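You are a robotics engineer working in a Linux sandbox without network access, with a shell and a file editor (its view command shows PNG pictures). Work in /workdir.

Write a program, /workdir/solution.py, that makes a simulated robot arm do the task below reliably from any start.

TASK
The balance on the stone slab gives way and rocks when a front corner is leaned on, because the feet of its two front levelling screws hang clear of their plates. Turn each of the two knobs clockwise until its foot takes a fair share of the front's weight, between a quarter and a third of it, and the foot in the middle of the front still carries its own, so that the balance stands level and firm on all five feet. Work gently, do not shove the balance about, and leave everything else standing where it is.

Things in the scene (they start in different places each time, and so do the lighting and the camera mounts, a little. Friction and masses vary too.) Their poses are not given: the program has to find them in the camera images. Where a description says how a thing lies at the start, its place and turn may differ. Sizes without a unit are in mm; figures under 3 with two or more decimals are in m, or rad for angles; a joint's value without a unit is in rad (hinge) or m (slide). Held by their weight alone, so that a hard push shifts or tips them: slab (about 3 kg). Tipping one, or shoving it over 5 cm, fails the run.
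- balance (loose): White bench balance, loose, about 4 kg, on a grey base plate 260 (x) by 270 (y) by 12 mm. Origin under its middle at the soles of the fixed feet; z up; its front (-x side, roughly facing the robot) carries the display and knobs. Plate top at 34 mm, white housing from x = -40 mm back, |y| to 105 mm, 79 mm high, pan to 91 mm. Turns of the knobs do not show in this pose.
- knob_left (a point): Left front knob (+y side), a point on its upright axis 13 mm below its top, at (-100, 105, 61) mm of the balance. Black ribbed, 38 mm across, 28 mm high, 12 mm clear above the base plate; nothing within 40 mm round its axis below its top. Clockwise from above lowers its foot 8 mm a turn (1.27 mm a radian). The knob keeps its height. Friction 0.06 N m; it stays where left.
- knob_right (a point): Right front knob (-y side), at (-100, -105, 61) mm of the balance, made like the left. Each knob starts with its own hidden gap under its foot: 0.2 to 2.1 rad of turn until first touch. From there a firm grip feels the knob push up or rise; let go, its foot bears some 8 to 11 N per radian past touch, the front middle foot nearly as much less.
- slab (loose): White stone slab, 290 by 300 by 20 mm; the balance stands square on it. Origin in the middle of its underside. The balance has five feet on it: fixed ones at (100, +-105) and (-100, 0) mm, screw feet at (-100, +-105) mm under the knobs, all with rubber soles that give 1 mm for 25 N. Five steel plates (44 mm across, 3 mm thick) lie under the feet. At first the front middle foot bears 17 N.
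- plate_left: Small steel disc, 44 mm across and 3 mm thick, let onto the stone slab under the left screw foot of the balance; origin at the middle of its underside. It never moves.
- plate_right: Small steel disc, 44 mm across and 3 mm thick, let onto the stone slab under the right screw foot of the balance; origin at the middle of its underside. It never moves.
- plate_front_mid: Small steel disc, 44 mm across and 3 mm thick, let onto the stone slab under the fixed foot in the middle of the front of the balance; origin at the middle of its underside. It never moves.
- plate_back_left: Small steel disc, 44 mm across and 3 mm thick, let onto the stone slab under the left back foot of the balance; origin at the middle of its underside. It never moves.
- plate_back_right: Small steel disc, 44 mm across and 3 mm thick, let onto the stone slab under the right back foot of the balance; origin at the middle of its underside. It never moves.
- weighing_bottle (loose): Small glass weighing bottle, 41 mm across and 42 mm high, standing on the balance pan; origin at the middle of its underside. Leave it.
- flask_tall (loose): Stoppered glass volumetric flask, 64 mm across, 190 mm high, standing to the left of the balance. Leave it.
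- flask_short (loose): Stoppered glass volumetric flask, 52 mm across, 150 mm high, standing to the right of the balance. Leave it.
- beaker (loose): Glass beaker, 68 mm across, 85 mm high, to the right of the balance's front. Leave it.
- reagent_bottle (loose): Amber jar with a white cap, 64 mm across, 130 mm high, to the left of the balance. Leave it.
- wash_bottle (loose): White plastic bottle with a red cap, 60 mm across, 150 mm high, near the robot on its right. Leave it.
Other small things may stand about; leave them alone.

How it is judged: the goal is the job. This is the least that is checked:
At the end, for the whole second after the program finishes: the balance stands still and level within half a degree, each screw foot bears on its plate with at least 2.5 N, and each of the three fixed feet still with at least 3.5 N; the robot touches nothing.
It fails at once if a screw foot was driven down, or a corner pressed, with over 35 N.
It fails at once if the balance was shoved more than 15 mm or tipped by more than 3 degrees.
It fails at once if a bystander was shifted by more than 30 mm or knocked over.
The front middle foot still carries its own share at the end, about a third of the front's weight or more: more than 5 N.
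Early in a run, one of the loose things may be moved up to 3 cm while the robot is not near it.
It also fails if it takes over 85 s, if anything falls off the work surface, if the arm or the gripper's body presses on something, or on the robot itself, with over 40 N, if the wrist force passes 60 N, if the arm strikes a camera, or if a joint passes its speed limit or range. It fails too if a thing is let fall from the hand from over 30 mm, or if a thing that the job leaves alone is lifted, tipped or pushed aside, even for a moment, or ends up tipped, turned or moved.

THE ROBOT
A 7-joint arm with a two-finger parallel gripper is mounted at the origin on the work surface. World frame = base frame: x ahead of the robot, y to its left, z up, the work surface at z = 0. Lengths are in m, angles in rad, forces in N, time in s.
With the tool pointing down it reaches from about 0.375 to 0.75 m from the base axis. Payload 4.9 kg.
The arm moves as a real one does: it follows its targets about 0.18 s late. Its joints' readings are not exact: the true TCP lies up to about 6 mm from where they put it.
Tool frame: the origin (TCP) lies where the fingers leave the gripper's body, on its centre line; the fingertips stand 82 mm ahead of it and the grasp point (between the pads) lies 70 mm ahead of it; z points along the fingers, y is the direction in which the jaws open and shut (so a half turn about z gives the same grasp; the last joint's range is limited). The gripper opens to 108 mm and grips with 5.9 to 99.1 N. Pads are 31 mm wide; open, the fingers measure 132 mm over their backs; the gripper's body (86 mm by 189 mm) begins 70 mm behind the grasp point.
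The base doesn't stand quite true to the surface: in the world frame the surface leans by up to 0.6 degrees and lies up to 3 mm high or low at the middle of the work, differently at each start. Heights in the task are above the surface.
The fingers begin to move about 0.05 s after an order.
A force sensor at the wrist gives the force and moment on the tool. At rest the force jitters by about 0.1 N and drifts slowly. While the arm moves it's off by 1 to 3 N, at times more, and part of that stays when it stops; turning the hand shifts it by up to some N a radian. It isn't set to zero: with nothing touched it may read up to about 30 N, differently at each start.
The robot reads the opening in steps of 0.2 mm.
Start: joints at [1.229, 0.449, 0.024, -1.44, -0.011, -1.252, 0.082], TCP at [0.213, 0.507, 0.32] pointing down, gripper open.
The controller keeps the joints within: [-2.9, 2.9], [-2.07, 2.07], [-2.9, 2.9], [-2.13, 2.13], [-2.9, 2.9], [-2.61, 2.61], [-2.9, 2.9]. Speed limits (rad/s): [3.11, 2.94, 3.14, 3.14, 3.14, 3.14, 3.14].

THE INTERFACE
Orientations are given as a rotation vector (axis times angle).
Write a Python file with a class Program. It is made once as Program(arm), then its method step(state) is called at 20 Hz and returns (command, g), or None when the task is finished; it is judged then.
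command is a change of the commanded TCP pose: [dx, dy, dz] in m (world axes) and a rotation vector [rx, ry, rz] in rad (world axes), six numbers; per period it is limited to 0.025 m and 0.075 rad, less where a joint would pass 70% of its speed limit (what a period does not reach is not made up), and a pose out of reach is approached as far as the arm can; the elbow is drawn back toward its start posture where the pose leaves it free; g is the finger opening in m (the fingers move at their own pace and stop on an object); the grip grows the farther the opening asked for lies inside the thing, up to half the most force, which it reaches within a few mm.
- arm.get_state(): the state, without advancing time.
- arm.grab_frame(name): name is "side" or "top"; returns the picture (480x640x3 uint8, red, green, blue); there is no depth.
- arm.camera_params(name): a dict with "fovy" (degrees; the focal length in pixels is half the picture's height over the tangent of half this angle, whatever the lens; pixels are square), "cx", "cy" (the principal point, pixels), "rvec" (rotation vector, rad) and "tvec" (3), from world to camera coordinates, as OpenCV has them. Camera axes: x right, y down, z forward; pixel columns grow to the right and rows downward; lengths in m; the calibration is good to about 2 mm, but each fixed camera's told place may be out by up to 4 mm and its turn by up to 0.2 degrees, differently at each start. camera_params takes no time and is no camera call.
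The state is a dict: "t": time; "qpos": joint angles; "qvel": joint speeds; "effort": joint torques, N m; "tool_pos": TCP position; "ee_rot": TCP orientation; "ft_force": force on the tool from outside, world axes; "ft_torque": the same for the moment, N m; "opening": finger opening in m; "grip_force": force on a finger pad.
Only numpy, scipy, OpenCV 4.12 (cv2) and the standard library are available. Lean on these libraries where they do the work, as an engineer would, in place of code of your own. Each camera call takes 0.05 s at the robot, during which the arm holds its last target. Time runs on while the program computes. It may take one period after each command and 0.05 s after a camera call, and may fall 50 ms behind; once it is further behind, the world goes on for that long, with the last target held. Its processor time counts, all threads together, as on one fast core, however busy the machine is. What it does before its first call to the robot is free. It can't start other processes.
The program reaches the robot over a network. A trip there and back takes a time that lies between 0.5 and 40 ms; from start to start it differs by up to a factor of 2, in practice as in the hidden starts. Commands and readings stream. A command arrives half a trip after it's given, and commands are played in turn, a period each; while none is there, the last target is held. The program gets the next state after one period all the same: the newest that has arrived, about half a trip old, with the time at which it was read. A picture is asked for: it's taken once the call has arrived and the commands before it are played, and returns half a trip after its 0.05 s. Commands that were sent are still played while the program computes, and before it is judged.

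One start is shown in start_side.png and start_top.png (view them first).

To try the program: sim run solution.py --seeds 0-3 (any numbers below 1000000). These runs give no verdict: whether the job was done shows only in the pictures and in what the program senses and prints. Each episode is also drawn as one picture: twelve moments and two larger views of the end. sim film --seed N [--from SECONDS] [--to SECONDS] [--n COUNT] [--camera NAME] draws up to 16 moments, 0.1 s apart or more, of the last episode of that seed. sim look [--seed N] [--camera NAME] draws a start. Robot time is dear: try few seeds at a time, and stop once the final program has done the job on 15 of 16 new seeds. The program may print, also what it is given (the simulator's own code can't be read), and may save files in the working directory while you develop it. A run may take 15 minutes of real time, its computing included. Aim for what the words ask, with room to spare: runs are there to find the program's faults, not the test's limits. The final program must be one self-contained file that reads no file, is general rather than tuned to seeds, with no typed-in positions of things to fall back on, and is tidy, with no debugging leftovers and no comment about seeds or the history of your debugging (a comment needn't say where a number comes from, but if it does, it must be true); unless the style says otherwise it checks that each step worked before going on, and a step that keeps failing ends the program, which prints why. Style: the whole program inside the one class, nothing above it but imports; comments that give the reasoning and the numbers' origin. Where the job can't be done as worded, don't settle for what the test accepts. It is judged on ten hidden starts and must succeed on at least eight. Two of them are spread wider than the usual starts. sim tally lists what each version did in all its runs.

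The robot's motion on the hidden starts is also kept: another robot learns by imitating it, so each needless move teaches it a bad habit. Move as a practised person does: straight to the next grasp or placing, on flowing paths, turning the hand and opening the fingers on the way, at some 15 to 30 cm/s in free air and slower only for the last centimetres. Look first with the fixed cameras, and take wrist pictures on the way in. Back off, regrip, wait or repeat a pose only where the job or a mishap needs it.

View /workdir/start_side.png

View /workdir/start_top.png

```bash
cd /workdir; ls -la; sim --help; sim run --help; sim look --help; sim film --help; python3 -V; nproc
```

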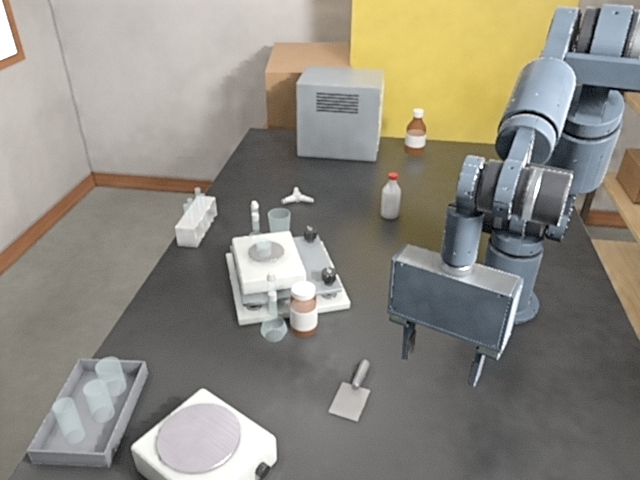

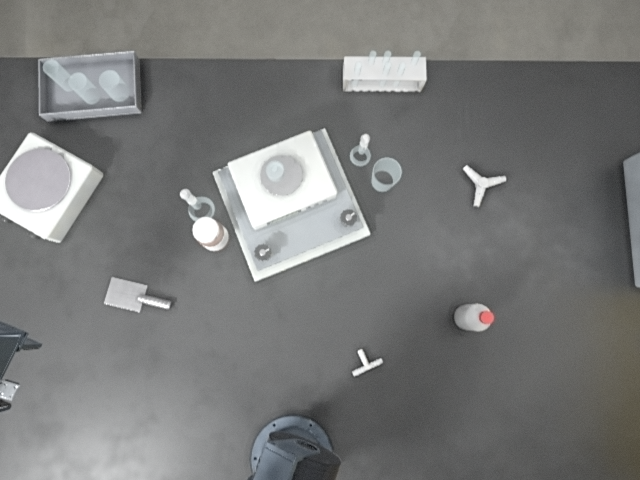

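```text
total 788
drwxr-xr-x  3 agent agent   4096 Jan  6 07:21 .
drwxr-xr-x 23 root  root    4096 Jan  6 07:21 ..
drwxr-xr-x  2 agent agent   4096 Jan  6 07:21 pics
-rw-r--r--  1 agent agent 415230 Jan  1  1970 start_side.png
-rw-r--r--  1 agent agent 374087 Jan  1  1970 start_top.png
usage: sim [-h] {run,look,film,tally} ...

positional arguments:
  {run,look,film,tally}

options:
  -h, --help            show this help message and exit
usage: sim run [-h] [--seeds SEEDS] [--film] program

positional arguments:
  program

options:
  -h, --help     show this help message and exit
  --seeds SEEDS
  --film
usage: sim look [-h] [--seed SEED] [--camera CAMERA]

options:
  -h, --help       show this help message and exit
  --seed SEED
  --camera CAMERA
usage: sim film [-h] [--seed SEED] [--from START] [--to STOP] [--n N]
                [--camera CAMERA]

options:
  -h, --help       show this help message and exit
  --seed SEED
  --from START
  --to STOP
  --n N
  --camera CAMERA
Python 3.13.15
4
```

```bash
cd /workdir; for s in 1 2; do sim look --seed $s; sim look --seed $s --camera top; done; ls -la pics; sim tally
cat > probe.py <<'E'
import numpy as np, cv2, pickle, time
class Program:
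    def __init__(s, arm):
        s.arm=arm
    def step(s, st):
        d={'st':st}
        for c in ('top','side'):
            d[c]=s.arm.grab_frame(c); d[c+'_p']=s.arm.camera_params(c)
        print(st, d['top_p'], d['side_p'])
        pickle.dump(d,open('/workdir/data/%d.pkl'%int(time.time()*1000),'wb'))
        return None
E
mkdir -p data; sim run probe.py --seeds 0-3; ls data
```

```text
picture: /workdir/pics/look_1.png
picture: /workdir/pics/look_2.png
picture: /workdir/pics/look_3.png
picture: /workdir/pics/look_4.png
total 1624
drwxr-xr-x 2 agent agent   4096 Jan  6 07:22 .
drwxr-xr-x 3 agent agent   4096 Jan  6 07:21 ..
-rw-r--r-- 1 agent agent 461284 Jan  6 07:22 look_1.png
-rw-r--r-- 1 agent agent 382590 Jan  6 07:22 look_2.png
-rw-r--r-- 1 agent agent 414586 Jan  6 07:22 look_3.png
-rw-r--r-- 1 agent agent 389088 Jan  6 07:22 look_4.png
no runs yet
seed 0: ran (1.4 s)
  peaks (forces smoothed over 0.04 s; joint_speed as a share of its limit): {'wrist_N': 0.03, 'joint_speed': 0.0}
  printed:
    {'t': 0.0, 'qpos': array([ 1.22920007,  0.44931843,  0.02434947, -1.44024417, -0.01105289,
           -1.25232877,  0.08160223]), 'qvel': array([-0.00156024, -0.00070403, -0.00109463,  0.00057951,  0.00067452,
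            0.00181298,  0.00026318]), 'effort': array([-5.83550356e-02, -4.43421583e+01, -2.04291676e+00,  1.64168768e+01,
           -8.37054421e-01, -3.18916481e-02,  8.53351676e-03]), 'tool_pos': array([0.21301497, 0.50703948, 0.32022738]), 'ee_rot': array([ 2.61655071e+00,  1.73868233e+00, -2.79330049e-04]), 'ft_force': array([  4.84809308,   9.13340302, -15.28667175]), 'ft_torque': array([ 0.21785698, -0.28771674, -0.10567477]), 'grip_force': 0.0, 'opening': 0.10754100000000001} {'fovy': 50.9907807942355, 'cx': 314.56761004981496, 'cy': 233.87579818422134, 'rvec': array([ 2.12176096, -2.13495509,  0.18366296]), 'tvec': array([-0.04175742,  0.52456773,  1.14530572])} {'fovy': 47.366174838883815, 'cx': 320.7263897545066, 'cy': 250.08055584133024, 'rvec': array([ 0.23750759, -2.70834078,  1.43994224]), 'tvec': array([0.50156748, 0.15585628, 1.4356396 ])}
seed 1: ran (1.4 s)
  peaks (forces smoothed over 0.04 s; joint_speed as a share of its limit): {'wrist_N': 0.03, 'joint_speed': 0.0}
  printed:
    {'t': 0.0, 'qpos': array([ 1.22920661,  0.44931991,  0.02434948, -1.44024543, -0.01105116,
           -1.2523283 ,  0.08159933]), 'qvel': array([-0.00132731, -0.00020907,  0.00195308,  0.00114913,  0.00096234,
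            0.00132323,  0.00080125]), 'effort': array([-3.47264531e-01, -4.39634812e+01, -2.10138401e+00,  1.64984274e+01,
           -8.50254634e-01,  2.54538550e-04,  8.17372402e-03]), 'tool_pos': array([0.21301111, 0.5070407 , 0.32022606]), 'ee_rot': array([ 2.61654287e+00,  1.73869397e+00, -2.83762912e-04]), 'ft_force': array([ 1.30910578, -8.83877963, -3.94542682]), 'ft_torque': array([-0.09218693,  0.02214387, -0.10557718]), 'grip_force': 0.0, 'opening': 0.10754100000000001} {'fovy': 50.9907807942355, 'cx': 314.56761004981496, 'cy': 233.87579818422134, 'rvec': array([ 2.10781587, -2.15074201,  0.18659384]), 'tvec': array([-0.02157917,  0.52389448,  1.16714755])} {'fovy': 47.366174838883815, 'cx': 320.7263897545066, 'cy': 250.08055584133024, 'rvec': array([ 0.18315973, -2.70529773,  1.43191115]), 'tvec': array([0.50610305, 0.12919573, 1.45827281])}
seed 2: ran (1.4 s)
  peaks (forces smoothed over 0.04 s; joint_speed as a share of its limit): {'wrist_N': 0.02, 'joint_speed': 0.0}
  printed:
    {'t': 0.0, 'qpos': array([ 1.22920172,  0.44993726,  0.02434788, -1.44024352, -0.01105427,
           -1.25232339,  0.08160038]), 'qvel': array([ 0.00085529,  0.00037173,  0.00107651, -0.00100628,  0.00069336,
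           -0.00016081,  0.0001156 ]), 'effort': array([ 1.64985949e-02, -4.03456319e+01, -2.03857082e+00,  1.63947705e+01,
           -8.29322926e-01, -3.96484365e-02, -1.38912620e-03]), 'tool_pos': array([0.21302128, 0.50705673, 0.31988795]), 'ee_rot': array([ 2.61624130e+00,  1.73848140e+00, -1.04792303e-03]), 'ft_force': array([ -0.36413006,  -3.25989368, -13.15364146]), 'ft_torque': array([ 0.12154141,  0.18293652, -0.05073562]), 'grip_force': 0.0, 'opening': 0.10754100000000001} {'fovy': 50.9907807942355, 'cx': 314.56761004981496, 'cy': 233.87579818422134, 'rvec': array([ 2.15377836, -2.11832022,  0.21394458]), 'tvec': array([-0.05300814,  0.52530776,  1.16529961])} {'fovy': 47.366174838883815, 'cx': 320.7263897545066, 'cy': 250.08055584133024, 'rvec': array([ 0.233319  , -2.70572492,  1.41685511]), 'tvec': array([0.51542665, 0.15326952, 1.46431958])}
seed 3: ran (1.4 s)
  peaks (forces smoothed over 0.04 s; joint_speed as a share of its limit): {'wrist_N': 0.02, 'joint_speed': 0.0}
  printed:
    {'t': 0.0, 'qpos': array([ 1.22919334,  0.44931965,  0.02434222, -1.44024497, -0.01105203,
           -1.25232562,  0.08160093]), 'qvel': array([ 2.69218966e-04,  6.76503523e-04, -1.58426679e-04, -1.11925240e-03,
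            3.77722395e-04,  1.01248987e-05,  6.45200680e-06]), 'effort': array([ 3.78891932e-01, -4.43740453e+01, -1.86964243e+00,  1.64000753e+01,
           -8.01379219e-01, -2.78164468e-02,  1.03607937e-02]), 'tool_pos': array([0.21302139, 0.50703679, 0.32022676]), 'ee_rot': array([ 2.61656037e+00,  1.73866571e+00, -2.75781108e-04]), 'ft_force': array([4.35103936, 0.07814307, 0.59313464]), 'ft_torque': array([ 0.0014919 , -0.0634775 , -0.03666138]), 'grip_force': 0.0, 'opening': 0.10754100000000001} {'fovy': 50.9907807942355, 'cx': 314.56761004981496, 'cy': 233.87579818422134, 'rvec': array([ 2.15672346, -2.10903166,  0.15657922]), 'tvec': array([-0.02820125,  0.50341201,  1.17469971])} {'fovy': 47.366174838883815, 'cx': 320.7263897545066, 'cy': 250.08055584133024, 'rvec': array([ 0.21670262, -2.67936035,  1.46666837]), 'tvec': array([0.48656229, 0.1599057 , 1.44728926])}
4 run
1799220158747.pkl
1799220158815.pkl
1799220159858.pkl
1799220160102.pkl
```

```bash
cd /workdir; for s in 4 5 6 7 8 9; do sim look --seed $s --camera top; done; cat > v.py <<'E'
import pickle,glob,cv2,numpy as np
ims=[];sd=[]
for f in sorted(glob.glob('data/*.pkl')):
    d=pickle.load(open(f,'rb'))
    ims.append(d['top'][:,:,::-1]); sd.append(d['side'][:,:,::-1])
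    for c in('top','side'):
        p=d[c+'_p'];R=cv2.Rodrigues(p['rvec'])[0];print(c,-R.T@p['tvec'],R[2])
cv2.imwrite('a.png',np.vstack([np.hstack(ims[:2]),np.hstack(ims[2:4])]))
cv2.imwrite('b.png',np.vstack([np.hstack(sd[:2]),np.hstack(sd[2:4])]))
L=[cv2.imread('pics/look_%d.png'%i) for i in range(5,11)]
cv2.imwrite('c.png',np.vstack([np.hstack(L[:3]),np.hstack(L[3:])]))
E
python3 v.py
```

View /workdir/a.png

View /workdir/b.png

View /workdir/c.png

```text
picture: /workdir/pics/look_5.png
picture: /workdir/pics/look_6.png
picture: /workdir/pics/look_7.png
picture: /workdir/pics/look_8.png
picture: /workdir/pics/look_9.png
picture: /workdir/pics/look_10.png
top [ 0.30883748 -0.02213674  1.24129395] [ 0.17909374 -0.01825299 -0.98366268]
side [0.31851985 1.18791762 0.95957535] [ 0.13957821 -0.80992791 -0.56967947]
top [ 0.31161667 -0.03075378  1.24061023] [ 0.17452872 -0.00113883 -0.98465143]
side [0.33218837 1.19235904 0.93130137] [ 0.12202079 -0.81832241 -0.56165769]
top [ 0.31196413 -0.03401778  1.23921731] [ 0.15803105  0.01406051 -0.98733403]
side [0.29546739 1.19661329 0.91530025] [ 0.13707932 -0.83122704 -0.53876791]
top [ 0.31658886 -0.04803649  1.21905872] [ 0.17435454  0.00254174 -0.98467966]
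side [0.32512624 1.17217743 0.92585916] [ 0.12943747 -0.81816953 -0.56021832]
```

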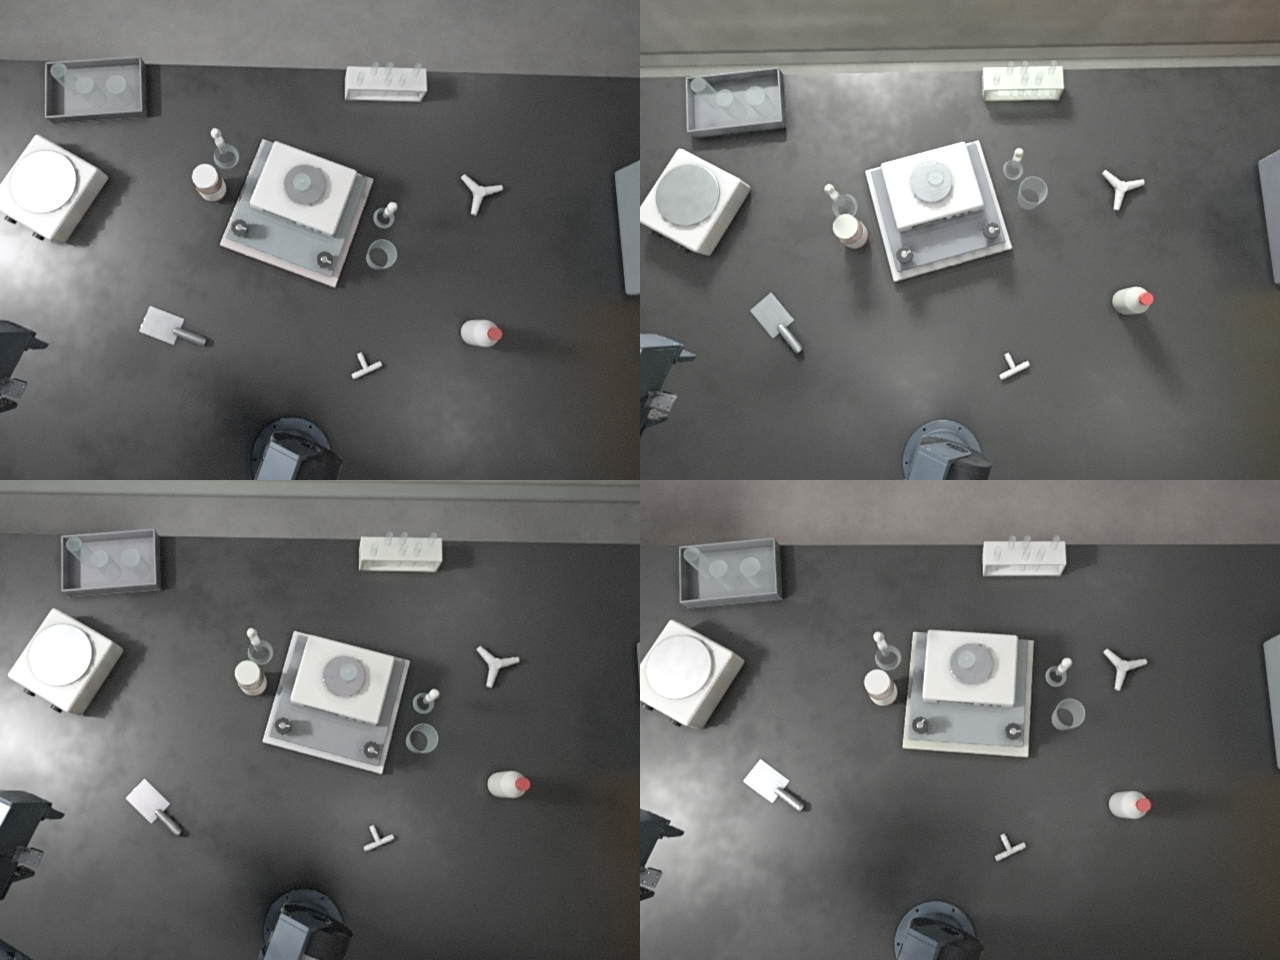

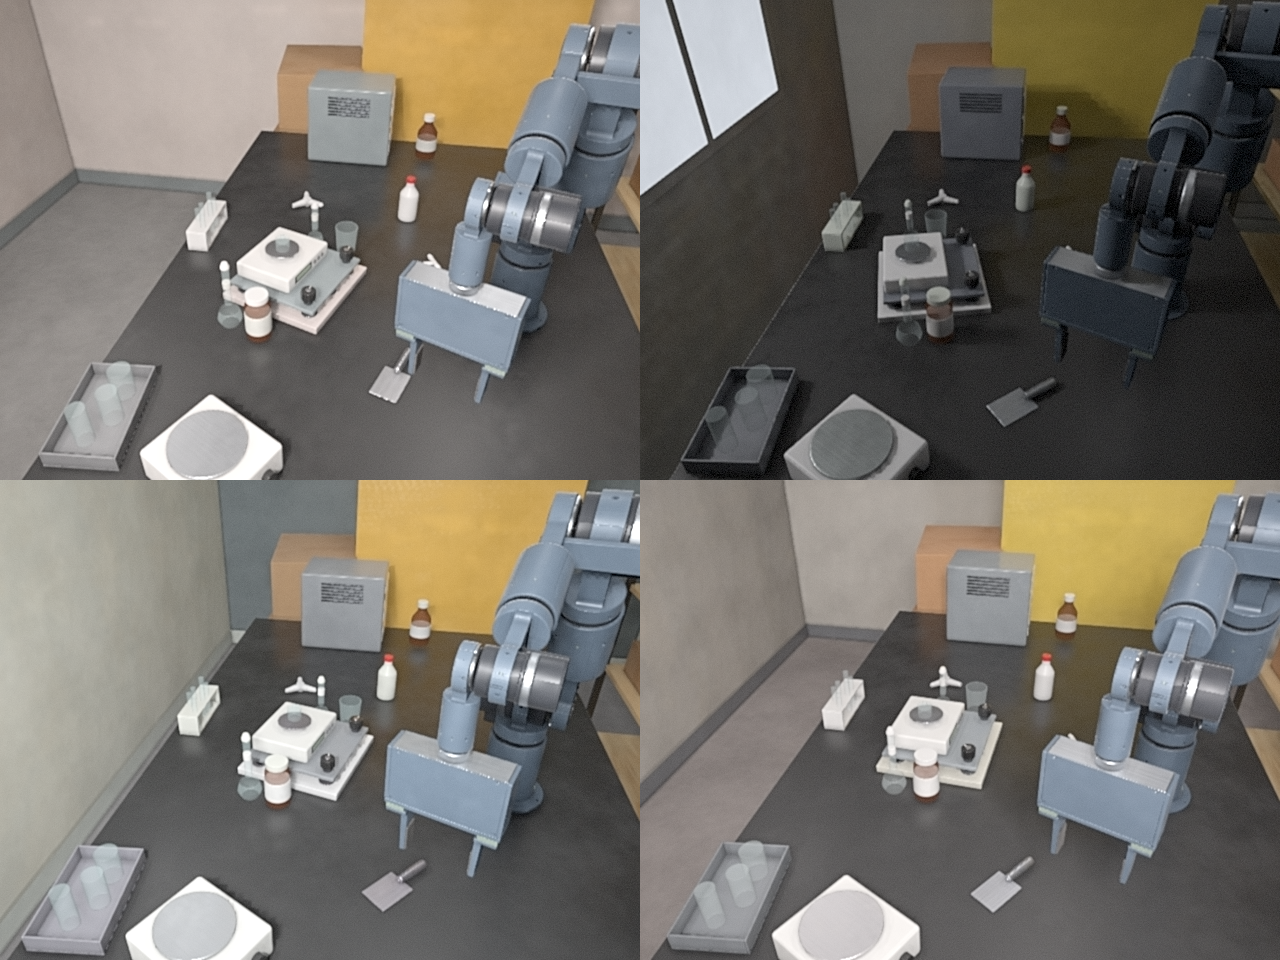

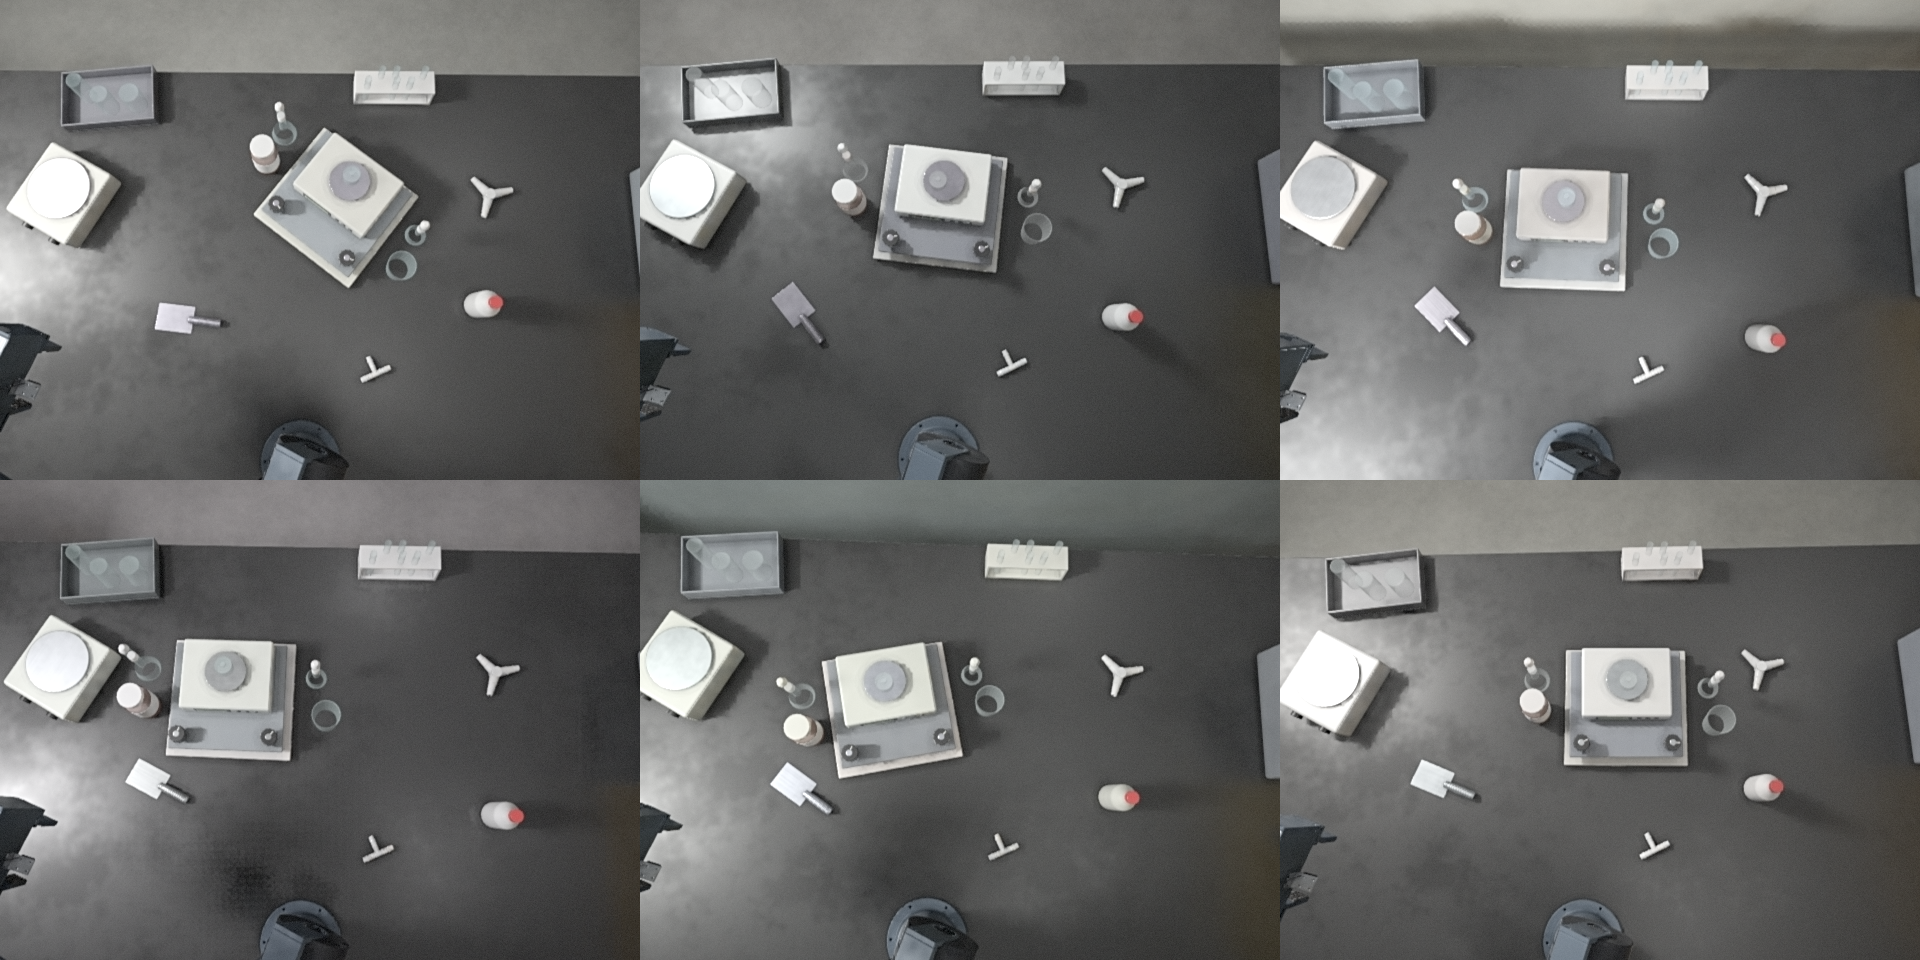

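```bash
cd /workdir; cat > v2.py <<'E'
import pickle,glob,cv2,numpy as np
out=[]
for f in sorted(glob.glob('data/*.pkl')):
    d=pickle.load(open(f,'rb'))
    p=d['top_p'];R=cv2.Rodrigues(p['rvec'])[0];fo=240/np.tan(np.radians(p['fovy'])/2)
    K=np.array([[fo,0,p['cx']],[0,fo,p['cy']],[0,0,1]])
    s=0.0007
    A=np.array([[0,-s,0.80],[-s,0,0.24],[0,0,0.097],[0,0,1]])
    H=K@np.c_[R,p['tvec']]@A
    out.append(cv2.warpPerspective(d['top'][:,:,::-1],H,(680,640),flags=cv2.INTER_CUBIC|cv2.WARP_INVERSE_MAP))
cv2.imwrite('a.png',np.vstack([np.hstack(out[:2]),np.hstack(out[2:4])]))
E
python3 v2.py
```

View /workdir/a.png

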